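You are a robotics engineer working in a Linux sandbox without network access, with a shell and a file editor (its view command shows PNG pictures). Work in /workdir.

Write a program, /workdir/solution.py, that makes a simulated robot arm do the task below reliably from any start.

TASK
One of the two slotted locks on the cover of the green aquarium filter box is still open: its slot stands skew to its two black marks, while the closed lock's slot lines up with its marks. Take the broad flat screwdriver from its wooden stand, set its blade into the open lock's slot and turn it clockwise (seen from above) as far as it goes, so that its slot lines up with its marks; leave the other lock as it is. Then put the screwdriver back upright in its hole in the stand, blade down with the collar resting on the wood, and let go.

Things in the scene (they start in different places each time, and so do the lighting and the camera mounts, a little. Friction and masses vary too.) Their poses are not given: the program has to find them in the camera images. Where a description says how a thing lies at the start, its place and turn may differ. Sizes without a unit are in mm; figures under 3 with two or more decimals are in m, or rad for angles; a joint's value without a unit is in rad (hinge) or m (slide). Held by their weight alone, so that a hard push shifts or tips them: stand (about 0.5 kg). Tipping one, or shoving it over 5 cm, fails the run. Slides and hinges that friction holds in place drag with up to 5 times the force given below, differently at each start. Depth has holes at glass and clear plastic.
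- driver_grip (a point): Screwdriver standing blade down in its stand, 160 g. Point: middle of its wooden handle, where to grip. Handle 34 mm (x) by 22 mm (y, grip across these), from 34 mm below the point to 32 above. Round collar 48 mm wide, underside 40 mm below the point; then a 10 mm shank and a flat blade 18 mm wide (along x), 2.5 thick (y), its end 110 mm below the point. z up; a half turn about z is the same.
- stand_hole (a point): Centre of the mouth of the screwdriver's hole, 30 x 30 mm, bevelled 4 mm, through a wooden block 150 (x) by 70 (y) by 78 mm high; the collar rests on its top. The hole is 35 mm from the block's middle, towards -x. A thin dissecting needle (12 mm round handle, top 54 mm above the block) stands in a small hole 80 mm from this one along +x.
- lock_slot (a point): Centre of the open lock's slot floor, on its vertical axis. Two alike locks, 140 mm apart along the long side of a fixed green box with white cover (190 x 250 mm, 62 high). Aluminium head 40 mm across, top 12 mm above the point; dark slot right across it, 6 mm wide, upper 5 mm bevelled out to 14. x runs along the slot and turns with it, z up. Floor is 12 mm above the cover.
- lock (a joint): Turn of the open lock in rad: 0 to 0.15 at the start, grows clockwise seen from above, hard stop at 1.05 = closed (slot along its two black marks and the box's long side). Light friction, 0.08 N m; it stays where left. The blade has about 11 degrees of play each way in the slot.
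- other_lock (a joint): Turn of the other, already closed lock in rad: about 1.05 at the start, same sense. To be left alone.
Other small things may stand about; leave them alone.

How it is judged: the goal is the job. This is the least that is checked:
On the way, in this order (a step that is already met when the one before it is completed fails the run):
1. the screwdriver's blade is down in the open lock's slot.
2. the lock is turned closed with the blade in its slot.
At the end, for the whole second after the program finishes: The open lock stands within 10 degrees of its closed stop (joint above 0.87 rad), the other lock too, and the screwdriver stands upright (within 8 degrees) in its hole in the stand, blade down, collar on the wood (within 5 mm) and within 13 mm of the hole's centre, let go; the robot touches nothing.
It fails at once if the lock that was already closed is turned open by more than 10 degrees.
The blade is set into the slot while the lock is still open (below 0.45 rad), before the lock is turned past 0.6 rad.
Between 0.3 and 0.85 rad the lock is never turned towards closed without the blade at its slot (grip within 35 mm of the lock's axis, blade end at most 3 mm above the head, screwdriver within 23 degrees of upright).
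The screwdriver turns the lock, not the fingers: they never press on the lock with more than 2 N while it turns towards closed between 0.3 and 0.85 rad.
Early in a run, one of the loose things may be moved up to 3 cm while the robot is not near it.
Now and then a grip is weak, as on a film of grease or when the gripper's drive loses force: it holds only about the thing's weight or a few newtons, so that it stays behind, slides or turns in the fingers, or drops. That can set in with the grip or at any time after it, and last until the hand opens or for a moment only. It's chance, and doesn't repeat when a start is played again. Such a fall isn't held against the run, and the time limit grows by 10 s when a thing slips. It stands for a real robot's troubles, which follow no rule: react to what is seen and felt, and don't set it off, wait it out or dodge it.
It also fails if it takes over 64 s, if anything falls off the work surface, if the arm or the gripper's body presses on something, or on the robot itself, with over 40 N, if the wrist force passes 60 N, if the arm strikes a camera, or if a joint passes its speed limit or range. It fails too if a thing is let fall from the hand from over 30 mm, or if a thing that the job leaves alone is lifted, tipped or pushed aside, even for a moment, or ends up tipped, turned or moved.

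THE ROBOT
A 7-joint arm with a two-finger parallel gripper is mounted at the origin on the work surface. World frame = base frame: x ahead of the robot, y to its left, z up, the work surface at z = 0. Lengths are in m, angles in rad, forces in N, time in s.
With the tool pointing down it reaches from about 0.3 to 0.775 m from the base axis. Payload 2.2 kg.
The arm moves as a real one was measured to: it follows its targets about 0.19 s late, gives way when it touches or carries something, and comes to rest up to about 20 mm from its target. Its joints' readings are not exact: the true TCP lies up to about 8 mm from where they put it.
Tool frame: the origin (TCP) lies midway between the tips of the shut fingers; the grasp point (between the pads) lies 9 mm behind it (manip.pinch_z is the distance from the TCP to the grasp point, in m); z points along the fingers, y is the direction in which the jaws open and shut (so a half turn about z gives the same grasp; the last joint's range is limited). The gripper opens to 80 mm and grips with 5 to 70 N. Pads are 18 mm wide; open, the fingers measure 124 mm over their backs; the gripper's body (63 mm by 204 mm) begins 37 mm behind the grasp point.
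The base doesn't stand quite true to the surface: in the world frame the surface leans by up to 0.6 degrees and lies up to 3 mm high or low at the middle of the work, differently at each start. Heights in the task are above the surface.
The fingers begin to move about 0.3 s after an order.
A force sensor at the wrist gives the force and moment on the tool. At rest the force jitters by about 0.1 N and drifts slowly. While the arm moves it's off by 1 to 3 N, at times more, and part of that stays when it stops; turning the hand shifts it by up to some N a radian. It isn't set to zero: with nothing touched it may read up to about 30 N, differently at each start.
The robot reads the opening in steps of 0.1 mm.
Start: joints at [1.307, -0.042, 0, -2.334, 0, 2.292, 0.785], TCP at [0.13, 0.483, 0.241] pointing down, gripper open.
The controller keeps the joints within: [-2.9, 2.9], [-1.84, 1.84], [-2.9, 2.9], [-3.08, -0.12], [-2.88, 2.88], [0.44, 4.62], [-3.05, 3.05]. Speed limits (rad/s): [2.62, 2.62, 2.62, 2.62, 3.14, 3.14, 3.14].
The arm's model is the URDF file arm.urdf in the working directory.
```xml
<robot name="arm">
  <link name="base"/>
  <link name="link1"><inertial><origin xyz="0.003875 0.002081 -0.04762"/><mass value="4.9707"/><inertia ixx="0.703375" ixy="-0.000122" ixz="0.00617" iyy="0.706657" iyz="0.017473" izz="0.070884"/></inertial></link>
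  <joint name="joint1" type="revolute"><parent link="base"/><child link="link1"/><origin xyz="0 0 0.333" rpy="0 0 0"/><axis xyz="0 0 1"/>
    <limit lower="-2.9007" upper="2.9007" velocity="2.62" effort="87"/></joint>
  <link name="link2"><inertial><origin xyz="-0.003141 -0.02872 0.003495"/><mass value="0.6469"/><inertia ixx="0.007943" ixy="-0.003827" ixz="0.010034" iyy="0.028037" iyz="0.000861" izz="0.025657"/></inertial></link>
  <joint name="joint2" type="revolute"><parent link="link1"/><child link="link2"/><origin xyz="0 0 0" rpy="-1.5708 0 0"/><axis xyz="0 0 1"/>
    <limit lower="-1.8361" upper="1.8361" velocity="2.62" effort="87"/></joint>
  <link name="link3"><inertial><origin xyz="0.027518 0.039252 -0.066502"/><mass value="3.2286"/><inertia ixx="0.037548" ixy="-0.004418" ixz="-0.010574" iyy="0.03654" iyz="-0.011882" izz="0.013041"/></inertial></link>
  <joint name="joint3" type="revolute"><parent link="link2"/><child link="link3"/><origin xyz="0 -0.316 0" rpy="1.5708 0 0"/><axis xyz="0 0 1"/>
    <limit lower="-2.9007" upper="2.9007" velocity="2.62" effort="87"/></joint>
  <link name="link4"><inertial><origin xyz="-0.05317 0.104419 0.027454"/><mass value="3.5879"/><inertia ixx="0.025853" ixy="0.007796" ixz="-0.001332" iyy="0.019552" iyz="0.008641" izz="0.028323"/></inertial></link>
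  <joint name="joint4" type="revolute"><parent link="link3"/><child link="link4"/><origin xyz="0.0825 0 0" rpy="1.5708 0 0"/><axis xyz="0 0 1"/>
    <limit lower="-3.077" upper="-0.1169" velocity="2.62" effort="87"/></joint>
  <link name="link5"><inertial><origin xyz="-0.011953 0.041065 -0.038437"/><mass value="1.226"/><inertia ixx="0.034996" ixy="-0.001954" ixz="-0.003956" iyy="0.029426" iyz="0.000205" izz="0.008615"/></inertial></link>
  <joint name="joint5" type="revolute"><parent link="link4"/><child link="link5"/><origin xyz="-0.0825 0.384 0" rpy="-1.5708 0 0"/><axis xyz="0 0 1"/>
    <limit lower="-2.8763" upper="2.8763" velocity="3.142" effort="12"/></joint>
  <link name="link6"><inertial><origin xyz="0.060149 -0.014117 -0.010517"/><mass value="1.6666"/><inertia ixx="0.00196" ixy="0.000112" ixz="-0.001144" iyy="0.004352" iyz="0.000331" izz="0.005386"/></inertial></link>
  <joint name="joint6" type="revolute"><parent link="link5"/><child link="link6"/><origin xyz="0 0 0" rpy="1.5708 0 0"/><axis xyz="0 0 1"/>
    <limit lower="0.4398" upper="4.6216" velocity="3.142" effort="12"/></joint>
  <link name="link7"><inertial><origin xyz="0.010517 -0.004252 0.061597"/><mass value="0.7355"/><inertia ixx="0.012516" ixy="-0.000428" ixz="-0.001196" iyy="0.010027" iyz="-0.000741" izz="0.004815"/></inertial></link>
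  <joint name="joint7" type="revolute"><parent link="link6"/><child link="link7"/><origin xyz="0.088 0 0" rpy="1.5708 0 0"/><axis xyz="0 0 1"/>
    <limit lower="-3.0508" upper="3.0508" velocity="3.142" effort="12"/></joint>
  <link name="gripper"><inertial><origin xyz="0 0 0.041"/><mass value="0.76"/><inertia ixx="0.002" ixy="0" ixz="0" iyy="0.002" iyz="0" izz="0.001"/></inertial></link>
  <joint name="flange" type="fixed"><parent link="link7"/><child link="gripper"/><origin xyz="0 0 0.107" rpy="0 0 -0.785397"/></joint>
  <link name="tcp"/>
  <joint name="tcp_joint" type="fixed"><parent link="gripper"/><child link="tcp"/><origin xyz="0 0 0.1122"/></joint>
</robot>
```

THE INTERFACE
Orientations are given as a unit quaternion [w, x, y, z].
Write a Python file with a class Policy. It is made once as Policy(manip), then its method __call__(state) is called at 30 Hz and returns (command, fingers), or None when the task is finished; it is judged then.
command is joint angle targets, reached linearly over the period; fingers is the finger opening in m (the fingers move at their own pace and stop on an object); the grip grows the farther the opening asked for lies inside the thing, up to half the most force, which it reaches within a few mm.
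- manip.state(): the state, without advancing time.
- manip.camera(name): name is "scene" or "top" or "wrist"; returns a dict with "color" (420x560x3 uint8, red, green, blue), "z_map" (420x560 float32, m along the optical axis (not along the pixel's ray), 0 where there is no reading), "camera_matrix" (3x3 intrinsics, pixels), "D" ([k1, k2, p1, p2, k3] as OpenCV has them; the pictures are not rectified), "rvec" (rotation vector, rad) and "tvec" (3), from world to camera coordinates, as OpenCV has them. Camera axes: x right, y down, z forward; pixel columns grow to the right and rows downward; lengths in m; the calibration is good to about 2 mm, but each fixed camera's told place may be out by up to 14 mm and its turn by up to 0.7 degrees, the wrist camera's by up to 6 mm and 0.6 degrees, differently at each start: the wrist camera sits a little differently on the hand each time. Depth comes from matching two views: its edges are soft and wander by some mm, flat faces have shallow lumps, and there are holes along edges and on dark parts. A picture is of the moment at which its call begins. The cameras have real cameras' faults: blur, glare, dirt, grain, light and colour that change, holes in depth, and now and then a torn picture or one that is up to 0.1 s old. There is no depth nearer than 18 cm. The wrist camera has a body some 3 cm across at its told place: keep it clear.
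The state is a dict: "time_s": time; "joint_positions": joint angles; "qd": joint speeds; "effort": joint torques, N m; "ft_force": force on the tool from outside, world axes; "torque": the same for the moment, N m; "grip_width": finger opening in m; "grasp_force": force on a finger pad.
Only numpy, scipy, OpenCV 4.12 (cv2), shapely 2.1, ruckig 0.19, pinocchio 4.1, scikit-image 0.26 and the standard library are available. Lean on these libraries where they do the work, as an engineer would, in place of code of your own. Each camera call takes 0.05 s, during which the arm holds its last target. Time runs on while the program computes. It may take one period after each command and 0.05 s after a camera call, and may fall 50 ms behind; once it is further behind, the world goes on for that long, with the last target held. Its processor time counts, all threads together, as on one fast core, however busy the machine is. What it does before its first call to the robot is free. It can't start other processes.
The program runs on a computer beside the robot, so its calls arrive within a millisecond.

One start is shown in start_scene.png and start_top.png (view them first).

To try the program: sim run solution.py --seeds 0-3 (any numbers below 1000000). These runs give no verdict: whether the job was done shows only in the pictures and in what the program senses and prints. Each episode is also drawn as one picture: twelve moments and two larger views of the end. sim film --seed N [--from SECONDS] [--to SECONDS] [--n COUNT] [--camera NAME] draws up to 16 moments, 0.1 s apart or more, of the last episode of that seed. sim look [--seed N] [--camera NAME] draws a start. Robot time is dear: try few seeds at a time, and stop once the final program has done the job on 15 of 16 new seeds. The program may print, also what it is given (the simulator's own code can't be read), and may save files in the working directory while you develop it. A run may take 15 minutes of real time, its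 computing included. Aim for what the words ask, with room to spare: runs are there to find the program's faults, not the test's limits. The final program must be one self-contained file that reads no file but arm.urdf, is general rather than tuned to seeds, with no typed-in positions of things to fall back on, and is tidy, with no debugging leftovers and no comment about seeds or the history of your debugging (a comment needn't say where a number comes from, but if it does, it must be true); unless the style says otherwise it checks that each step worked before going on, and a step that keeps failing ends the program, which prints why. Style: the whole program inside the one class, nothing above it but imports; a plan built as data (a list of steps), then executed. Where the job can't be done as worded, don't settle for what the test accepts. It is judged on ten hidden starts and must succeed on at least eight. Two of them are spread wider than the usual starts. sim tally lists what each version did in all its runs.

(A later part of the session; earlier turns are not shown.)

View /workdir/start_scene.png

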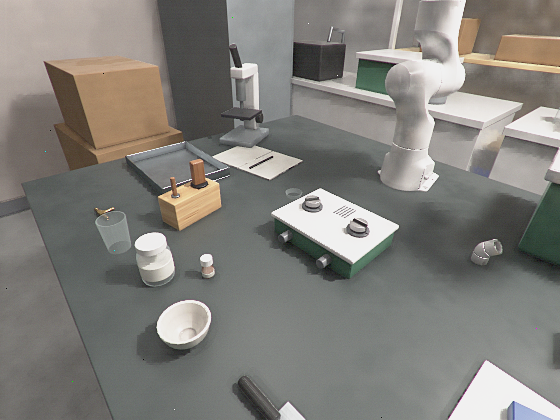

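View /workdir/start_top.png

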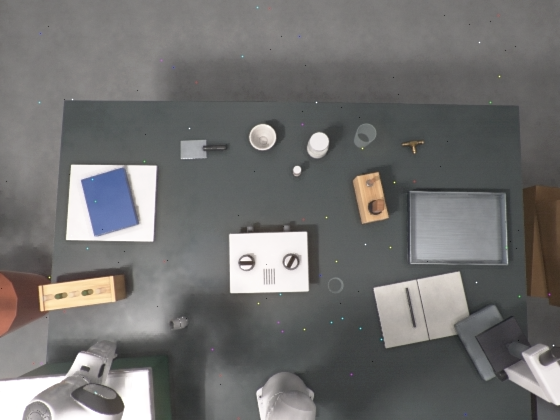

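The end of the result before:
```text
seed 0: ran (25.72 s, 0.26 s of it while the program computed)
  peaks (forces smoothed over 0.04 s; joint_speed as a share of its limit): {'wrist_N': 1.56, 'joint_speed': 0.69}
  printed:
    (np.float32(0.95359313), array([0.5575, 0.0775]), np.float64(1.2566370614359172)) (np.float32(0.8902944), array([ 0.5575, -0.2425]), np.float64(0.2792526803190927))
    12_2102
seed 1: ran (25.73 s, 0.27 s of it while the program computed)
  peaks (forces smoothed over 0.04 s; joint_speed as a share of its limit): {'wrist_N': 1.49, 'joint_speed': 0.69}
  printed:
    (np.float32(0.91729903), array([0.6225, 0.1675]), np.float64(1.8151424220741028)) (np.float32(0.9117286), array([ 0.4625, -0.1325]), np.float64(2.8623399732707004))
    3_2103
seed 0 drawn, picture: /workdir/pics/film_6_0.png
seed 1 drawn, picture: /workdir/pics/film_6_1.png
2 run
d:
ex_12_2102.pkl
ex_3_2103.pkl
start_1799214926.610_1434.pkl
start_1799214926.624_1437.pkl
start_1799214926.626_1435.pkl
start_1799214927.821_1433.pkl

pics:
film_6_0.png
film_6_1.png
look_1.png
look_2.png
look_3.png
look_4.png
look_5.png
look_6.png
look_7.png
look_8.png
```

```bash
cd /workdir; python3 -c "
from u import *
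for k,f in enumerate(sorted(glob.glob('d/ex*'))):
    log,pics=pickle.load(open(f,'rb'))
    im=[c['color'][...,::-1] for t,c,s in pics[1:7]]
    h=[hm(pics[i][1]) for i in (1,4,5)]
    cv2.imwrite(f'm{k}.png',np.vstack([np.hstack(im[:3]),np.hstack(im[3:]),np.hstack(h)]))
    if k==0:
      for s,q,b,r in log[::4]:
        T=fk(s['joint_positions']);print('%.2f'%s['time_s'],r,((T[:3,3]-r[:3])*1e3).round(1),((s['joint_positions']-q)*1e3).round(1),s['ft_force'].round(1),s['torque'].round(2))
"
```

View /workdir/m0.png

View /workdir/m1.png

```text
0.00 [0.1303 0.4826 0.2394 1.307 ] [0. 0. 0.] [0. 0. 0. 0. 0. 0. 0.] [  3.8   7.  -11.7] [ 0.18 -0.23 -0.08]
0.44 [0.1303 0.4826 0.2435 1.307 ] [-0.  -0.  -4.2] [ 0.   8.2 -0.  -1.4 -0.   6.  -0. ] [  3.6   6.8 -11.6] [ 0.16 -0.24 -0.07]
0.57 [0.1303 0.4826 0.2624 1.307 ] [ -0.   -0.  -23.3] [  0.   36.4  -0.  -22.7  -0.   55.1   0. ] [  3.7   6.9 -11.9] [ 0.2  -0.24 -0.08]
0.71 [0.1303 0.4826 0.2904 1.307 ] [  0.4   1.6 -48.6] [  0.   71.   -0.  -54.3  -0.  125.2   0. ] [  3.1   6.9 -13. ] [ 0.19 -0.22 -0.07]
0.84 [0.1303 0.4826 0.3126 1.307 ] [  1.1   3.9 -55.3] [  0.   79.8  -0.  -61.   -0.  139.1   0. ] [  3.6   6.7 -13. ] [ 0.19 -0.24 -0.08]
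0.97 [0.1303 0.4826 0.3199 1.307 ] [  1.5   5.6 -35.3] [  0.   54.8  -0.  -34.2  -0.   89.4   0. ] [  3.    7.2 -11.7] [ 0.2  -0.24 -0.07]
1.11 [0.1308 0.4822 0.3199 1.3051] [  0.9   5.8 -12.1] [ 1.2 23.9 -0.  -8.1 -0.  41.5 -0.7] [  3.8   7.5 -10.8] [ 0.18 -0.24 -0.09]
1.24 [0.136  0.4773 0.3189 1.2856] [-4.6  9.4 -2.8] [13.8 17.4 -0.   7.9 -0.  24.8 -7.6] [  3.6   6.9 -11.2] [ 0.14 -0.22 -0.07]
1.38 [0.15   0.464  0.3163 1.2326] [-18.   22.   -0.1] [ 47.6  39.9  -0.   39.9  -0.   13.8 -25.6] [  3.    7.5 -11.9] [ 0.16 -0.14 -0.09]
1.51 [0.1746 0.4407 0.3117 1.1392] [-35.2  41.4   2.3] [ 95.9  75.8  -0.1  85.4  -0.   -0.8 -49.2] [  3.    8.2 -11.7] [ 0.26 -0.1  -0.05]
1.64 [0.2097 0.4073 0.3051 1.0058] [-51.   61.    3.4] [149.9 107.8  -1.1 123.5  -0.  -19.5 -65.7] [  3.2   8.3 -10.6] [ 0.31 -0.13 -0.06]
1.77 [0.2538 0.3655 0.2969 0.8384] [-63.6  76.4   5.8] [204.4 113.4  -4.1 136.6  -0.  -41.7 -75.3] [  2.5   9.1 -12.2] [ 0.31 -0.15 -0.07]
1.91 [0.3041 0.3178 0.2875 0.6474] [-72.2  85.5   9.6] [249.5  82.6  -8.2 116.7  -0.  -64.  -80.9] [  3.8   7.6 -11.6] [ 0.3  -0.17 -0.07]
2.04 [0.3573 0.2674 0.2775 0.4458] [-76.5  88.5  13. ] [272.   20.7 -12.2  63.6  -0.  -71.9 -89.4] [  5.1   7.9 -12.1] [ 0.24 -0.22 -0.06]
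2.17 [0.4094 0.2179 0.2677 0.2478] [-77.6  84.5  14.8] [ 263.9  -52.8  -14.7   -8.    -0.   -67.3 -104.8] [  3.5   7.2 -12.1] [ 0.19 -0.29 -0.05]
2.31 [0.457  0.1728 0.2588 0.0671] [-77.   73.8  16.8] [ 228.8 -122.6  -15.5  -82.7   -0.   -51.6 -122.3] [  5.2   7.2 -10.2] [ 0.1  -0.32 -0.06]
2.44 [ 0.497   0.1349  0.2513 -0.0844] [-74.6  58.8  15.7] [ 180.  -165.7  -15.7 -144.3   -0.   -24.7 -132. ] [  4.8   6.4 -13.1] [ 0.04 -0.19 -0.04]
2.58 [ 0.5269  0.1065  0.2457 -0.1982] [-65.7  43.5  13.7] [ 130.2 -167.2  -15.7 -162.9    0.    -5.3 -126.2] [  4.2   4.9 -11.3] [ 0.01 -0.19 -0.06]
2.71 [ 0.5461  0.0883  0.2421 -0.271 ] [-50.4  27.9  10. ] [  85.5 -134.6  -15.7 -141.4    0.     3.3 -105.9] [  5.1   5.7 -12.8] [ 0.01 -0.22 -0.05]
2.84 [ 0.5553  0.0796  0.2404 -0.3059] [-32.2  12.9   4.3] [ 48.3 -85.  -15.7 -97.7   0.    6.4 -77.9] [  5.2   4.7 -12. ] [ 0.01 -0.25 -0.03]
2.98 [ 0.5575  0.0775  0.24   -0.3141] [-16.2   1.2  -1.5] [ 22.  -37.5 -15.7 -52.6   0.    7.3 -51.5] [  5.6   5.1 -12.2] [ 0.03 -0.24 -0.03]
3.11 [ 0.5575  0.0775  0.24   -0.3142] [-6.9 -3.6 -5. ] [ 11.2  -9.1 -15.7 -24.7   0.    7.3 -34.9] [  5.6   5.6 -12.3] [ 0.04 -0.22 -0.04]
3.24 [ 0.5575  0.0775  0.24   -0.3142] [-4.  -3.2 -5.6] [ 10.6  -0.8 -15.1 -15.3   0.    7.3 -26.9] [  4.9   5.5 -11.7] [ 0.1  -0.19 -0.01]
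3.38 [ 0.5575  0.0775  0.24   -0.3142] [-3.4 -2.6 -4.9] [ 10.6  -0.7 -14.3 -13.5   0.    7.3 -23.9] [  4.4   5.4 -11.8] [ 0.09 -0.16 -0.01]
3.51 [ 0.5575  0.0775  0.24   -0.3142] [-3.2 -2.5 -4.6] [ 10.6  -0.7 -14.1 -13.    0.    7.3 -23.2] [  4.2   5.6 -11.8] [ 0.1  -0.15 -0.01]
3.64 [ 0.5575  0.0775  0.24   -0.3142] [-3.2 -2.5 -4.6] [ 10.6  -0.7 -14.1 -12.9   0.    7.3 -23. ] [  4.2   5.6 -11.9] [ 0.1  -0.14 -0.01]
3.77 [ 0.5575  0.0775  0.24   -0.3142] [-2.7 -2.  -4. ] [ 10.6  -0.7 -13.3 -11.6   0.    7.3 -18.3] [  4.3   5.3 -11.9] [ 0.08 -0.13 -0.01]
3.91 [ 0.5575  0.0775  0.24   -0.3142] [-1.5 -0.5 -2.5] [ 10.5  -0.7 -10.9  -8.    0.    7.3  -9.9] [  4.8   5.7 -12.1] [ 0.08 -0.14 -0.01]
4.04 [ 0.5575  0.0775  0.24   -0.3142] [-0.2  1.  -0.8] [ 8.8 -0.7 -6.9 -4.2  0.   7.3 -2.4] [  4.5   6.  -11.6] [ 0.12 -0.14 -0.  ]
4.17 [ 0.5575  0.0775  0.24   -0.3142] [0.7 1.4 0.2] [ 5.2 -0.7 -2.9 -1.9  0.   7.3  1.7] [  4.6   5.8 -11.8] [ 0.13 -0.13 -0.  ]
4.31 [ 0.5575  0.0775  0.24   -0.3142] [1.1 0.9 0.6] [ 1.6 -0.7 -0.3 -1.1  0.   7.3  2.6] [  4.9   5.7 -12.2] [ 0.11 -0.13 -0.  ]
4.44 [ 0.5575  0.0775  0.24   -0.3142] [1.2 0.1 0.6] [-1.  -0.7  0.8 -1.   0.   7.3  2.6] [  4.7   5.6 -12.3] [ 0.1  -0.14 -0.  ]
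4.62 [ 0.5575  0.0775  0.24   -0.3139] [ 1.3 -0.2  0.6] [-1.9 -0.7  1.1 -1.   0.   7.3  2.8] [  4.5   5.5 -12. ] [ 0.08 -0.13 -0.02]
4.76 [ 0.5575  0.0775  0.24   -0.2871] [ 1.3 -0.1  0.6] [-1.8 -0.7  1.3 -1.   0.   7.3 29.7] [  4.6   5.5 -12.1] [ 0.08 -0.13 -0.01]
4.89 [ 0.5575  0.0775  0.24   -0.1818] [1.2 0.3 0.6] [ -1.9  -0.7   2.   -1.    0.    7.3 134.9] [  4.6   5.5 -12. ] [ 0.08 -0.13 -0.03]
5.03 [0.5575 0.0775 0.24   0.0155] [1.1 1.5 0.6] [ -1.9  -0.7   4.1  -1.    0.    7.3 288.7] [  4.6   5.6 -11.9] [ 0.08 -0.12 -0.06]
5.16 [0.5575 0.0775 0.24   0.2845] [1.  1.8 0.6] [ -1.9  -0.7   4.7  -1.    0.    7.3 422.1] [  3.6   5.2 -12.6] [ 0.08 -0.11 -0.06]
5.29 [0.5575 0.0775 0.24   0.5841] [1.  1.6 0.6] [ -2.1  -0.7   4.7  -1.    0.    7.3 502.6] [  5.1   5.8 -12.2] [ 0.09 -0.16 -0.06]
5.42 [0.5575 0.0775 0.24   0.8651] [1.1 1.2 0.6] [ -2.8  -0.7   4.7  -1.    0.    7.3 510.2] [  4.3   6.3 -12.1] [ 0.08 -0.18 -0.06]
5.56 [0.5575 0.0775 0.24   1.0832] [1.1 0.9 0.6] [ -3.5  -0.7   4.7  -1.    0.    7.3 443. ] [  4.3   6.8 -11.1] [ 0.1  -0.19 -0.05]
5.69 [0.5575 0.0775 0.24   1.2118] [1.2 0.7 0.6] [ -3.8  -0.7   4.7  -1.    0.    7.3 319.7] [  4.2   6.8 -11.2] [ 0.09 -0.21 -0.05]
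5.83 [0.5575 0.0775 0.24   1.2547] [1.2 0.7 0.6] [ -3.8  -0.7   4.7  -1.    0.    7.3 180.6] [  4.    6.7 -11.7] [ 0.13 -0.22 -0.06]
5.96 [0.5575 0.0775 0.24   1.2566] [1.2 0.7 0.6] [-3.8 -0.7  4.7 -1.   0.   7.3 84.3] [  4.1   6.9 -11.7] [ 0.11 -0.23 -0.04]
6.09 [0.5575 0.0775 0.24   1.2566] [1.1 0.9 0.6] [-3.8 -0.7  5.  -1.   0.   7.3 50.2] [  3.9   7.5 -12.3] [ 0.14 -0.24 -0.09]
6.22 [0.5575 0.0775 0.24   1.2566] [1.1 1.2 0.6] [-3.8 -0.7  5.7 -1.   0.   7.3 41.3] [  3.8   6.9 -12.1] [ 0.12 -0.23 -0.08]
6.36 [0.5575 0.0775 0.24   1.2566] [1.1 1.4 0.6] [-3.8 -0.7  6.  -1.   0.   7.3 39. ] [  4.    7.2 -12.1] [ 0.13 -0.24 -0.08]
6.49 [0.5575 0.0775 0.24   1.2566] [1.1 1.4 0.6] [-3.8 -0.7  6.  -1.   0.   7.3 38.3] [  4.    7.2 -12. ] [ 0.14 -0.23 -0.07]
6.62 [0.5575 0.0775 0.24   1.2566] [1.1 1.4 0.6] [-3.8 -0.7  6.  -1.   0.   7.3 33.1] [  3.7   7.2 -11.8] [ 0.13 -0.23 -0.1 ]
6.76 [0.5575 0.0775 0.24   1.2566] [1.  1.4 0.6] [-3.8 -0.7  6.  -1.   0.   7.  21.4] [  3.6   7.4 -11.9] [ 0.13 -0.24 -0.07]
6.89 [0.5575 0.0775 0.24   1.2566] [0.6 1.4 0.4] [-3.8 -0.7  6.  -1.   0.   5.  10. ] [  3.6   7.4 -11.6] [ 0.15 -0.22 -0.08]
7.03 [0.5575 0.0775 0.24   1.2566] [0.1 1.3 0.2] [-3.8 -0.7  6.  -1.   0.   2.6  2.2] [  3.6   7.1 -12.1] [ 0.14 -0.24 -0.06]
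7.16 [0.5575 0.0775 0.24   1.2566] [-0.3  1.2  0. ] [-3.8 -0.7  6.  -1.   0.   1.  -1.7] [  3.5   7.4 -11.6] [ 0.15 -0.22 -0.07]
7.29 [0.5575 0.0775 0.24   1.2566] [-0.5  1.2 -0.1] [-3.8 -0.7  6.  -1.   0.   0.2 -2.7] [  3.6   7.4 -11.9] [ 0.14 -0.24 -0.08]
7.42 [0.5575 0.0775 0.24   1.2566] [-0.5  1.1 -0.1] [-3.8 -0.7  5.9 -1.   0.  -0.1 -2.7] [  3.6   7.3 -12. ] [ 0.15 -0.24 -0.08]
7.61 [0.5575 0.0775 0.24   1.2711] [-0.4  0.4 -0.1] [-3.8 -0.7  4.6 -1.   0.  -0.1 11.8] [  4.    7.4 -11.9] [ 0.12 -0.26 -0.09]
7.74 [0.5575 0.0775 0.24   1.3539] [-0.4  0.2 -0.1] [-3.8 -0.7  4.3 -1.   0.  -0.1 89.8] [  4.    7.6 -11.9] [ 0.15 -0.25 -0.12]
7.88 [0.5575 0.0775 0.24   1.529 ] [-0.4  0.2 -0.1] [ -3.8  -0.7   4.3  -1.    0.   -0.1 220.3] [  3.9   7.5 -11.5] [ 0.14 -0.23 -0.12]
8.01 [0.5575 0.0775 0.24   1.7833] [-0.4  0.2 -0.1] [ -3.8  -0.7   4.2  -1.    0.   -0.2 355. ] [  3.3   6.9 -11.9] [ 0.14 -0.25 -0.13]
8.14 [0.5575 0.0775 0.24   2.0798] [-0.5 -0.1 -0.1] [ -3.8  -0.7   3.7  -1.    0.   -0.6 449.5] [  2.7   7.  -11.7] [ 0.17 -0.24 -0.1 ]
8.28 [0.5575 0.0775 0.24   2.37  ] [-0.6 -0.5 -0.2] [ -3.9  -0.7   3.1  -1.    0.   -1.4 475.7] [  3.2   7.1 -11.5] [ 0.19 -0.26 -0.08]
8.41 [0.5575 0.0775 0.24   2.6073] [-0.8 -1.  -0.3] [ -4.1  -0.7   2.5  -1.    0.   -2.6 426.8] [  2.6   6.7 -11.5] [ 0.21 -0.22 -0.06]
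8.54 [0.5575 0.0775 0.24   2.7593] [-1.1 -1.2 -0.4] [ -4.2  -0.6   2.3  -1.    0.   -3.9 314.3] [  2.4   6.9 -11.9] [ 0.22 -0.22 -0.03]
8.68 [0.5575 0.0775 0.24   2.8211] [-1.3 -1.2 -0.6] [ -4.2  -0.6   2.3  -1.    0.   -5.1 174.2] [  2.6   6.  -12.1] [ 0.22 -0.21 -0.01]
8.81 [0.5575 0.0775 0.24   2.8274] [-1.5 -1.2 -0.7] [-4.2 -0.4  2.3 -1.   0.  -5.8 61.7] [  2.3   6.4 -12. ] [ 0.23 -0.2  -0.01]
8.94 [0.5575 0.0775 0.24   2.8274] [-1.6 -1.3 -0.8] [-4.2 -0.4  2.3 -1.   0.  -6.2 15.2] [  1.8   6.  -11.8] [ 0.23 -0.2  -0.02]
9.07 [0.5575 0.0775 0.24   2.8274] [-1.6 -1.3 -0.8] [-4.2 -0.4  2.3 -1.   0.  -6.3  2.3] [  1.8   5.7 -11.7] [ 0.21 -0.2  -0.03]
9.21 [0.5575 0.0775 0.24   2.8274] [-1.6 -1.3 -0.8] [-4.2 -0.4  2.3 -1.   0.  -6.3 -1.1] [  1.8   5.8 -11.7] [ 0.22 -0.19 -0.03]
9.34 [0.5575 0.0775 0.24   2.8274] [-1.6 -1.3 -0.8] [-4.2 -0.4  2.3 -1.   0.  -6.3 -2.1] [  2.    6.  -11.6] [ 0.21 -0.19 -0.02]
9.47 [0.5575 0.0775 0.24   2.8274] [-1.6 -1.3 -0.8] [-4.2 -0.4  2.3 -1.   0.  -6.3 -2.3] [  2.    6.  -11.6] [ 0.22 -0.2  -0.04]
9.61 [0.5575 0.0775 0.24   2.8274] [-1.6 -1.3 -0.8] [-4.2 -0.4  2.3 -1.   0.  -6.3 -2.3] [  2.    5.9 -11.6] [ 0.22 -0.2  -0.01]
9.74 [0.5575 0.0775 0.24   2.8274] [-1.4 -1.2 -0.5] [-4.2 -0.4  2.3 -0.5  0.  -6.3 -2.3] [  1.9   5.8 -11.7] [ 0.21 -0.19 -0.02]
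9.88 [0.5575 0.0775 0.24   2.8274] [-1.  -1.2 -0.1] [-4.2 -0.4  2.3  0.5  0.  -6.3 -2.3] [  2.1   5.9 -11.5] [ 0.21 -0.21 -0.02]
10.01 [0.5575 0.0775 0.24   2.8274] [-0.7 -1.1  0.2] [-4.2 -0.4  2.3  1.4  0.  -6.3 -2.3] [  1.9   5.7 -11.5] [ 0.21 -0.19 -0.04]
10.14 [0.5575 0.0775 0.24   2.8274] [-0.5 -1.1  0.4] [-4.2 -0.4  2.3  1.8  0.  -6.3 -2.3] [  2.1   6.1 -11.5] [ 0.22 -0.19 -0.03]
10.28 [0.5575 0.0775 0.24   2.8274] [-0.5 -1.1  0.5] [-4.2 -0.4  2.3  1.9  0.  -6.3 -2.3] [  2.2   5.8 -11.4] [ 0.23 -0.2  -0.03]
10.46 [0.5575 0.0772 0.24   2.828 ] [-0.5 -0.6  0.5] [-3.3 -0.1  2.3  2.2  0.  -6.3 -1.2] [  2.2   6.  -11.5] [ 0.23 -0.2  -0.01]
10.59 [0.5572 0.0742 0.2402 2.8334] [-0.2  2.6  0.3] [ 2.3  2.1  2.3  4.6  0.  -6.6  9.5] [  2.2   6.2 -11.5] [ 0.23 -0.2  -0.02]
10.72 [0.5563 0.0658 0.2407 2.8485] [ 0.7 11.  -0.2] [16.9  8.   2.2 11.1  0.  -7.2 37.5] [  2.1   6.1 -11.4] [ 0.25 -0.2  -0.05]
10.86 [0.5548 0.0508 0.2416 2.8755] [ 2.5 23.9 -1.1] [42.6 17.7 -0.6 21.6  0.  -7.9 76.7] [  1.8   6.8 -11.6] [ 0.31 -0.18 -0.06]
10.99 [0.5525 0.0289 0.2429 2.9149] [ 5.9 37.  -2.5] [ 68.7  30.   -3.5  34.2   0.   -8.2 118.5] [  2.2   7.  -12.1] [ 0.32 -0.19 -0.04]
11.12 [0.5497 0.0008 0.2447 2.9656] [10.5 47.2 -4.2] [ 89.5  42.4  -5.4  45.6   0.   -7.3 156.5] [  1.7   6.6 -11.6] [ 0.31 -0.19 -0.05]
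11.26 [ 0.5463 -0.0324  0.2467  3.0252] [15.6 54.4 -6.1] [105.6  51.7  -7.2  52.3   0.   -4.5 187.8] [  1.7   6.1 -11.6] [ 0.29 -0.21 -0.02]
11.39 [ 0.5426 -0.0686  0.2489  3.0905] [19.4 58.4 -7.6] [116.5  53.6  -8.9  50.2   0.    0.5 209.7] [  2.4   6.2 -12.2] [ 0.29 -0.22 -0.01]
11.53 [ 0.5388 -0.106   0.2511  3.1578] [20.9 59.1 -8.1] [120.9  45.7 -10.2  37.7   0.    7.6 219.8] [  2.    6.1 -12.5] [ 0.28 -0.2  -0.02]
11.66 [ 0.5351 -0.1423  0.2533  3.2231] [19.7 56.6 -8. ] [118.   31.4 -11.1  18.7   0.   14.  216.6] [  2.6   5.3 -11.1] [ 0.24 -0.19 -0.  ]
11.79 [ 0.5317 -0.1754  0.2553  3.2827] [15.8 51.6 -8.5] [108.   13.7 -11.6  -6.3   0.   22.6 200.5] [  1.7   5.2 -11.6] [ 0.21 -0.17 -0.  ]
11.93 [ 0.5288 -0.2036  0.2571  3.3334] [10.5 44.7 -8.4] [ 92.8  -3.2 -11.8 -28.7   0.   29.1 173.7] [  2.8   4.6 -11.7] [ 0.2  -0.14  0.03]
12.06 [ 0.5266 -0.2254  0.2584  3.3728] [ 5.5 36.1 -5.3] [ 74.6 -18.8 -11.8 -41.4   0.   28.7 139.3] [  2.1   5.9 -12.4] [ 0.19 -0.12  0.01]
12.19 [ 0.5251 -0.2404  0.2593  3.3998] [ 1.9 26.3 -1.5] [ 55.4 -26.9 -11.8 -42.7   0.   24.8 101. ] [  2.2   4.7 -11.6] [ 0.16 -0.13  0.01]
12.32 [ 0.5242 -0.2488  0.2598  3.4148] [ 0.1 16.1  0.1] [ 37.4 -23.9 -11.8 -34.5   0.   20.7  65. ] [  1.8   5.6 -11.4] [ 0.17 -0.1   0.04]
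12.46 [ 0.5239 -0.2519  0.26    3.4203] [-0.3  7.2 -0. ] [ 22.9 -14.4 -11.8 -22.1   0.   17.3  51.7] [  1.8   5.3 -11.6] [ 0.18 -0.12  0.03]
12.59 [ 0.5239 -0.2521  0.26    3.4208] [ 0.1  1.7 -0.7] [ 14.6  -5.3 -11.8 -11.3   0.   14.7  48.1] [  2.2   5.6 -11.8] [ 0.2  -0.14  0.02]
12.72 [ 0.5239 -0.2521  0.26    3.4208] [ 1.   0.3 -1.1] [ 13.2  -0.7 -11.8  -6.1   0.   13.4  48. ] [  2.4   5.8 -11.8] [ 0.24 -0.15  0.02]
12.86 [ 0.5239 -0.2521  0.26    3.4208] [ 1.3  0.2 -1.1] [ 13.2   0.4 -11.8  -4.5   0.   12.8  48. ] [  2.4   5.6 -11.9] [ 0.23 -0.13  0.02]
12.99 [ 0.5239 -0.2521  0.26    3.4208] [ 1.4  0.2 -1. ] [ 13.2   0.4 -11.8  -4.1   0.   12.4  48. ] [  2.5   5.6 -11.6] [ 0.25 -0.13 -0.01]
13.12 [ 0.5239 -0.2521  0.26    3.4208] [ 1.4  0.2 -0.9] [ 13.2   0.4 -11.8  -4.    0.   12.3  48. ] [  2.5   5.6 -11.7] [ 0.24 -0.13  0.02]
13.26 [ 0.5239 -0.2521  0.26    3.4208] [ 1.3  0.2 -0.9] [ 13.2   0.4 -11.8  -3.8   0.   11.4  48. ] [  2.4   5.5 -11.8] [ 0.25 -0.14  0.02]
13.39 [ 0.5239 -0.2521  0.26    3.4208] [ 0.9  0.4 -0.8] [ 13.1   0.4 -11.8  -2.7   0.    7.6  48. ] [  2.3   5.5 -11.7] [ 0.21 -0.12  0.02]
13.53 [ 0.5239 -0.2521  0.26    3.4208] [ 0.4  0.1 -0.4] [ 12.2   0.4 -11.6  -1.1   0.    3.5  48. ] [  1.8   5.8 -11.7] [ 0.22 -0.13  0.01]
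13.66 [ 0.5239 -0.2521  0.26    3.4208] [ 0.1 -0.2 -0.1] [ 8.5  0.4 -8.8  0.2  0.   0.6 48. ] [  2.1   5.3 -11.9] [ 0.21 -0.13  0.01]
13.79 [ 0.5239 -0.2521  0.26    3.4208] [-0.1 -0.4  0.1] [ 3.8  0.4 -4.6  0.8  0.  -0.8 48. ] [  2.2   5.3 -11.8] [ 0.22 -0.13  0.03]
13.93 [ 0.5239 -0.2521  0.26    3.4208] [-0.1 -0.4  0.1] [ 0.4  0.4 -1.1  1.   0.  -1.1 48. ] [  2.2   5.4 -11.7] [ 0.21 -0.14  0.02]
14.06 [ 0.5239 -0.2521  0.26    3.4208] [-0.  -0.3  0.1] [-1.3  0.4  0.9  1.   0.  -1.1 48. ] [  2.1   5.7 -11.8] [ 0.23 -0.13  0.01]
14.24 [ 0.5239 -0.2521  0.26    3.4181] [ 0.1 -0.   0.1] [-1.6  0.4  1.6  1.   0.  -1.1 45.2] [  2.1   5.6 -11.7] [ 0.25 -0.13  0.02]
14.38 [ 0.5239 -0.2521  0.26    3.3891] [0.1 0.  0.1] [-1.6  0.4  1.6  1.   0.  -1.1 16.2] [  2.    5.6 -11.7] [ 0.22 -0.14  0.03]
14.51 [ 0.5239 -0.2521  0.26    3.3093] [0.1 0.  0.1] [ -1.6   0.4   1.6   0.9   0.   -1.1 -63.5] [  2.1   5.7 -11.7] [ 0.22 -0.15 -0.  ]
14.64 [ 0.5239 -0.2521  0.26    3.1663] [0.1 0.  0.1] [  -1.6    0.4    1.6    0.9    0.    -1.1 -206.5] [  2.1   5.5 -11.9] [ 0.19 -0.15  0.02]
14.78 [ 0.5239 -0.2521  0.26    2.9577] [-0.1 -0.3  0.1] [  -2.2    0.4    1.6    0.9    0.    -1.1 -407.1] [  2.4   5.7 -11.4] [ 0.23 -0.14  0.07]
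14.91 [ 0.5239 -0.2521  0.26    2.6894] [-0.6 -1.4  0.1] [  -4.3    0.4    1.6    0.9    0.    -1.1 -557.8] [  1.6   5.  -12.3] [ 0.2  -0.12  0.05]
15.04 [ 0.5239 -0.2521  0.26    2.3739] [-0.7 -1.5  0.1] [  -4.7    0.4    1.8    0.9    0.    -1.1 -658.1] [  1.4   5.7 -11.7] [ 0.21 -0.16  0.01]
15.18 [ 0.5239 -0.2521  0.26    2.0281] [-0.4 -1.1  0.1] [  -4.7    0.4    2.6    0.9    0.    -1.1 -728.6] [  2.3   6.8 -11.5] [ 0.21 -0.19 -0.02]
15.31 [ 0.5239 -0.2521  0.26    1.672 ] [-0.2 -0.7  0.1] [  -4.7    0.4    3.5    1.     0.    -1.1 -798.2] [  1.8   6.5 -12.2] [ 0.2  -0.21 -0.05]
15.44 [ 0.5239 -0.2521  0.26    1.3262] [-0.2 -0.6  0.1] [  -4.7    0.4    3.7    1.     0.    -1.1 -857.5] [  2.8   6.9 -11.5] [ 0.19 -0.21 -0.05]
15.57 [ 0.5239 -0.2521  0.26    1.0107] [-0.1 -0.6  0.2] [  -4.7    0.4    3.7    1.3    0.    -1.1 -886.8] [  2.9   6.2 -11.5] [ 0.15 -0.23 -0.08]
15.71 [ 0.5239 -0.2521  0.26    0.7424] [ 0.1 -0.7  0.4] [  -4.7    0.4    3.7    1.7    0.    -1.1 -868.9] [  4.1   7.1 -11. ] [ 0.16 -0.25 -0.08]
15.84 [ 0.5239 -0.2521  0.26    0.5338] [ 0.2 -0.7  0.6] [  -4.7    0.4    3.7    2.1    0.    -1.1 -791.3] [  3.8   7.6 -11.7] [ 0.11 -0.23 -0.08]
15.97 [ 0.5239 -0.2521  0.26    0.3908] [ 0.4 -0.8  0.8] [  -4.7    0.4    3.7    2.6    0.    -1.1 -648.1] [  4.    7.5 -12.2] [ 0.09 -0.22 -0.09]
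16.11 [ 0.5239 -0.2521  0.26    0.311 ] [ 0.5 -0.9  1. ] [  -4.7    0.4    3.7    3.     0.    -1.1 -444.9] [  4.2   6.6 -11.2] [ 0.06 -0.17 -0.14]
16.24 [ 0.5239 -0.2521  0.26    0.282 ] [ 0.6 -0.8  1.1] [  -4.7    0.4    3.8    3.2    0.    -1.1 -294.2] [  4.6   6.4 -11.7] [ 0.07 -0.19 -0.1 ]
16.38 [ 0.5239 -0.2521  0.26    0.2793] [ 0.6 -0.9  1.2] [  -4.8    0.4    3.8    3.4    0.    -1.1 -216.9] [  4.    6.3 -11.8] [ 0.08 -0.17 -0.08]
16.51 [ 0.5239 -0.2521  0.26    0.2793] [ 0.5 -1.2  1.2] [  -5.3    0.4    3.8    3.4    0.    -1.1 -189.2] [  4.9   6.9 -12. ] [ 0.1  -0.18 -0.08]
16.64 [ 0.5239 -0.2521  0.26    0.2793] [ 0.4 -1.5  1.2] [  -5.9    0.4    3.8    3.4    0.    -1.1 -181.9] [  4.5   6.9 -11.9] [ 0.08 -0.18 -0.06]
16.77 [ 0.5239 -0.2521  0.26    0.2793] [ 0.3 -1.7  1.2] [  -6.2    0.4    3.8    3.4    0.    -1.1 -180. ] [  4.5   6.8 -12. ] [ 0.08 -0.16 -0.07]
16.91 [ 0.5239 -0.2521  0.26    0.2793] [ 0.3 -1.7  1.2] [  -6.2    0.4    3.8    3.4    0.    -1.1 -179.4] [  4.6   6.7 -12. ] [ 0.08 -0.17 -0.05]
17.04 [ 0.5239 -0.2521  0.26    0.2793] [ 0.3 -1.7  1.2] [  -6.2    0.4    3.8    3.4    0.    -1.1 -166. ] [  4.5   6.6 -11.2] [ 0.1  -0.19 -0.05]
17.18 [ 0.5239 -0.2521  0.26    0.2793] [ 0.3 -1.7  1.2] [  -6.2    0.4    3.8    3.4    0.    -1.1 -114. ] [  4.4   6.5 -11.7] [ 0.09 -0.17 -0.06]
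17.31 [ 0.5239 -0.2521  0.26    0.2793] [ 0.3 -1.7  1.2] [ -6.2   0.4   3.8   3.4   0.   -1.1 -56.8] [  4.1   6.4 -11.9] [ 0.07 -0.17 -0.04]
17.44 [ 0.5239 -0.2521  0.26    0.2793] [ 0.3 -1.7  1.2] [ -6.2   0.5   3.8   3.4   0.   -1.1 -14.1] [  4.4   5.7 -12.2] [ 0.06 -0.16 -0.04]
17.57 [ 0.5239 -0.2521  0.26    0.2793] [ 0.3 -1.6  0.9] [-6.2  0.9  3.9  3.4  0.  -1.1  9.5] [  4.2   6.2 -12.6] [ 0.04 -0.16 -0.06]
17.71 [ 0.5239 -0.2521  0.26    0.2793] [ 0.3 -1.5  0.5] [-6.2  1.6  4.   3.4  0.  -1.1 17.3] [  4.    6.2 -12.3] [ 0.07 -0.16 -0.05]
17.84 [ 0.5239 -0.2521  0.26    0.2793] [ 0.3 -1.4  0.2] [-6.2  2.1  4.3  3.4  0.  -1.1 17.5] [  4.2   6.6 -12.1] [ 0.08 -0.14 -0.06]
18.02 [ 0.5239 -0.2521  0.26    0.2793] [ 0.6 -0.7  0. ] [-4.9  2.4  4.3  3.4  0.  -1.1 17.5] [  4.6   6.4 -11.7] [ 0.06 -0.17 -0.06]
18.16 [ 0.5239 -0.2521  0.26    0.2793] [ 0.8 -0.2  0. ] [-4.1  2.4  4.4  3.4  0.  -1.1 17.5] [  4.7   6.5 -11.8] [ 0.08 -0.18 -0.05]
18.29 [ 0.5239 -0.2521  0.26    0.2793] [ 0.9 -0.2  0. ] [-4.   2.4  4.3  3.4  0.  -1.1 17.5] [  4.7   6.4 -11.9] [ 0.08 -0.19 -0.04]
18.43 [ 0.5239 -0.2521  0.26    0.2793] [ 0.9 -0.2  0. ] [-4.   2.4  4.3  3.4  0.  -1.1 17.5] [  4.6   6.4 -11.8] [ 0.06 -0.17 -0.04]
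18.56 [ 0.5239 -0.2521  0.26    0.2793] [ 0.9 -0.2  0. ] [-4.   2.4  4.3  3.4  0.  -1.1 17.5] [  4.5   6.3 -11.8] [ 0.08 -0.16 -0.05]
18.69 [ 0.5239 -0.2521  0.26    0.2793] [ 0.9 -0.2  0. ] [-4.   2.4  4.4  3.4  0.  -1.1 17.5] [  4.6   6.3 -11.8] [ 0.07 -0.17 -0.07]
18.82 [ 0.5239 -0.2521  0.26    0.2793] [ 0.9 -0.2  0. ] [-4.   2.4  4.3  3.4  0.  -1.1 17.5] [  4.7   6.3 -11.9] [ 0.05 -0.18 -0.03]
18.96 [ 0.5239 -0.2521  0.26    0.2793] [ 0.9 -0.2  0. ] [-4.   2.4  4.3  3.4  0.  -1.1 17.5] [  4.6   6.3 -11.8] [ 0.08 -0.18 -0.06]
19.09 [ 0.5239 -0.2521  0.26    0.2793] [ 0.9 -0.2  0. ] [-4.   2.4  4.4  3.4  0.  -1.1 17.5] [  4.7   6.2 -11.9] [ 0.07 -0.2  -0.06]
19.23 [ 0.5239 -0.2521  0.26    0.2793] [ 0.9 -0.2  0. ] [-4.   2.4  4.3  3.4  0.  -1.1 17.5] [  4.7   6.3 -11.8] [ 0.05 -0.2  -0.05]
19.36 [ 0.5239 -0.2521  0.26    0.2793] [ 0.9 -0.2  0. ] [-4.   2.4  4.4  3.4  0.  -1.1 17.5] [  4.5   6.3 -12. ] [ 0.07 -0.18 -0.06]
19.54 [ 0.5239 -0.2521  0.26    0.2793] [ 0.9 -0.2  0. ] [-4.   2.4  4.4  3.4  0.  -1.1 17.5] [  4.7   6.3 -11.8] [ 0.08 -0.18 -0.06]
19.68 [ 0.5249 -0.2521  0.26    0.2793] [-0.2 -0.2  0. ] [-4.8 -0.2  4.4 -0.2  0.  -0.1 16.7] [  4.7   6.3 -11.9] [ 0.07 -0.18 -0.04]
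19.81 [ 0.5265 -0.2521  0.26    0.2793] [-1.8 -0.1  0. ] [-5.9 -4.4  4.3 -5.9  0.   1.4 15.5] [  4.8   6.3 -11.9] [ 0.08 -0.16 -0.05]
19.94 [ 0.5269 -0.2521  0.26    0.2793] [-2.   0.3 -0.2] [-5.5 -4.7  4.4 -7.   0.   1.7 15.3] [  4.6   6.3 -11.8] [ 0.07 -0.17 -0.03]
20.07 [ 0.5269 -0.2521  0.26    0.2793] [-1.8  0.8 -0.6] [-4.5 -4.1  4.4 -7.   0.   1.7 15.3] [  4.8   6.7 -11.7] [ 0.07 -0.18 -0.04]
20.21 [ 0.5269 -0.2521  0.26    0.2793] [-1.7  0.9 -0.8] [-4.2 -3.7  4.3 -7.   0.   1.7 15.3] [  4.6   6.7 -11.7] [ 0.08 -0.17 -0.05]
20.34 [ 0.5269 -0.2521  0.26    0.2793] [-1.7  0.9 -0.8] [-4.2 -3.7  4.3 -7.   0.   1.7 15.3] [  4.7   6.5 -11.7] [ 0.09 -0.19 -0.03]
20.48 [ 0.5269 -0.2521  0.26    0.2793] [-1.7  0.9 -0.8] [-4.2 -3.7  4.3 -7.   0.   1.7 15.3] [  4.7   6.6 -11.7] [ 0.08 -0.18 -0.06]
20.61 [ 0.5269 -0.2521  0.26    0.2793] [-1.7  0.9 -0.8] [-4.2 -3.7  4.4 -7.   0.   1.7 15.3] [  4.7   6.5 -11.7] [ 0.05 -0.17 -0.04]
20.74 [ 0.5269 -0.2521  0.26    0.2793] [-1.7  0.9 -0.8] [-4.2 -3.7  4.3 -7.   0.   1.7 15.2] [  4.6   6.5 -11.8] [ 0.07 -0.17 -0.06]
20.88 [ 0.5269 -0.2511  0.26    0.2793] [-1.7 -0.1 -0.8] [-5.8 -2.4  4.4 -5.3  0.   1.2 13.7] [  4.7   6.5 -11.7] [ 0.08 -0.17 -0.05]
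21.01 [ 0.5269 -0.2495  0.26    0.2793] [-1.7 -1.6 -0.8] [-8.1 -0.4  4.4 -2.5  0.   0.5 11.1] [  4.5   6.6 -11.7] [ 0.08 -0.17 -0.06]
21.14 [ 0.5269 -0.2491  0.26    0.2793] [-1.2 -1.1 -0.8] [-7.  -0.1  4.4 -2.   0.   0.4 10.6] [  4.6   6.6 -11.6] [ 0.06 -0.18 -0.05]
21.27 [ 0.5269 -0.2491  0.26    0.2793] [-0.7 -0.  -0.8] [-4.9 -0.1  4.3 -2.   0.   0.4 10.6] [  4.6   6.7 -11.4] [ 0.08 -0.17 -0.07]
21.41 [ 0.5269 -0.2491  0.26    0.2793] [-0.6  0.3 -0.8] [-4.3 -0.1  4.4 -2.   0.   0.4 10.6] [  4.4   6.8 -11.3] [ 0.08 -0.19 -0.04]
21.54 [ 0.5269 -0.2491  0.26    0.2793] [-0.6  0.3 -0.8] [-4.3 -0.1  4.4 -2.   0.   0.4 10.6] [  4.4   6.6 -11.4] [ 0.08 -0.16 -0.05]
21.68 [ 0.5269 -0.2491  0.26    0.2793] [-0.6  0.3 -0.8] [-4.3 -0.1  4.4 -2.   0.   0.4 10.6] [  4.4   6.6 -11.6] [ 0.1  -0.16 -0.04]
21.81 [ 0.5269 -0.2491  0.26    0.2793] [-0.6  0.3 -0.8] [-4.3 -0.1  4.3 -2.   0.   0.4 10.6] [  4.5   6.7 -11.6] [ 0.08 -0.15 -0.05]
21.94 [ 0.5269 -0.2491  0.26    0.2793] [-0.6  0.3 -0.8] [-4.3 -0.1  4.4 -2.   0.   0.3 10.6] [  4.5   6.7 -11.5] [ 0.08 -0.19 -0.06]
22.07 [ 0.5269 -0.2491  0.259   0.2793] [-0.6  0.3  0.2] [-4.3 -1.3  4.3 -0.8  0.  -2.1 10.6] [  4.5   6.6 -11.5] [ 0.07 -0.16 -0.06]
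22.21 [ 0.5269 -0.2491  0.2573  0.2793] [-0.6  0.3  1.8] [-4.3 -3.2  4.3  1.   0.  -5.9 10.6] [  4.6   6.6 -11.6] [ 0.09 -0.17 -0.06]
22.34 [ 0.5269 -0.2491  0.257   0.2793] [-0.7  0.4  1.5] [-4.3 -2.5  4.3  1.4  0.  -6.6 10.6] [  4.6   6.7 -11.6] [ 0.07 -0.17 -0.07]
22.48 [ 0.5269 -0.2491  0.257   0.2793] [-0.8  0.4  0.4] [-4.3 -0.7  4.4  1.4  0.  -6.6 10.6] [  4.7   6.6 -11.7] [ 0.09 -0.2  -0.06]
22.61 [ 0.5269 -0.2491  0.257   0.2793] [-0.9  0.5 -0.1] [-4.3  0.3  4.3  1.4  0.  -6.6 10.6] [  4.4   6.4 -11.7] [ 0.08 -0.18 -0.06]
22.74 [ 0.5269 -0.2491  0.257   0.2793] [-0.9  0.5 -0.2] [-4.3  0.4  4.3  1.4  0.  -6.6 10.6] [  4.7   6.3 -11.7] [ 0.06 -0.19 -0.06]
22.88 [ 0.5269 -0.2491  0.257   0.2793] [-0.9  0.5 -0.2] [-4.3  0.4  4.3  1.4  0.  -6.6 10.6] [  4.6   6.5 -11.7] [ 0.06 -0.18 -0.04]
23.01 [ 0.5269 -0.2491  0.257   0.2793] [-0.9  0.5 -0.2] [-4.3  0.4  4.4  1.4  0.  -6.6 10.6] [  4.7   6.5 -11.7] [ 0.07 -0.17 -0.06]
23.14 [ 0.5269 -0.2491  0.2567  0.2793] [-0.9  0.5  0.1] [-4.3  0.1  4.4  1.6  0.  -7.2 10.6] [  4.7   6.5 -11.8] [ 0.08 -0.19 -0.05]
23.27 [ 0.5269 -0.2491  0.2397  0.2793] [-0.9  0.5 17.1] [ -4.3 -21.4   4.4  19.5   0.  -46.7  10.6] [  4.7   6.5 -11.8] [ 0.07 -0.19 -0.07]
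23.41 [ 0.5269 -0.2491  0.2122  0.2793] [-1.2  0.6 41.7] [  -4.3  -55.     4.3   43.5    0.  -109.2   10.6] [  4.7   6.3 -10.4] [ 0.07 -0.19 -0.05]
23.54 [ 0.5269 -0.2491  0.207   0.2793] [-1.   0.6 30.6] [ -4.3 -38.4   4.3  37.2   0.  -92.6  10.6] [  5.2   6.7 -11.2] [ 0.05 -0.22 -0.06]
23.68 [ 0.5269 -0.2491  0.207   0.2793] [-0.8  0.5  7.8] [ -4.3  -2.2   4.4  25.9   0.  -53.7  10.6] [  3.    6.5 -13. ] [ 0.04 -0.21 -0.05]
23.81 [ 0.5269 -0.2491  0.207   0.2793] [-0.5  0.3 -3.2] [ -4.3  18.4   4.4  25.5   0.  -39.9  10.6] [  5.1   6.5 -12.9] [ 0.05 -0.26 -0.05]
23.94 [ 0.5269 -0.2491  0.207   0.2793] [-0.4  0.3 -4. ] [ -4.3  20.    4.4  25.5   0.  -38.4  10.6] [  4.9   6.5 -12. ] [ 0.03 -0.25 -0.06]
24.07 [ 0.5269 -0.2491  0.207   0.2793] [-0.3  0.2 -4. ] [ -4.3  20.    4.4  25.5   0.  -38.1  10.6] [  4.7   6.5 -12.3] [ 0.04 -0.25 -0.07]
24.21 [ 0.5269 -0.2491  0.207   0.2793] [-0.3  0.2 -4. ] [ -4.3  20.    4.3  25.5   0.  -38.1  10.6] [  4.8   6.4 -12.2] [ 0.04 -0.25 -0.06]
24.34 [ 0.5269 -0.2491  0.207   0.2793] [-0.3  0.2 -4. ] [ -4.3  20.    4.4  25.5   0.  -38.   10.6] [  4.8   6.3 -12.2] [ 0.03 -0.23 -0.05]
```

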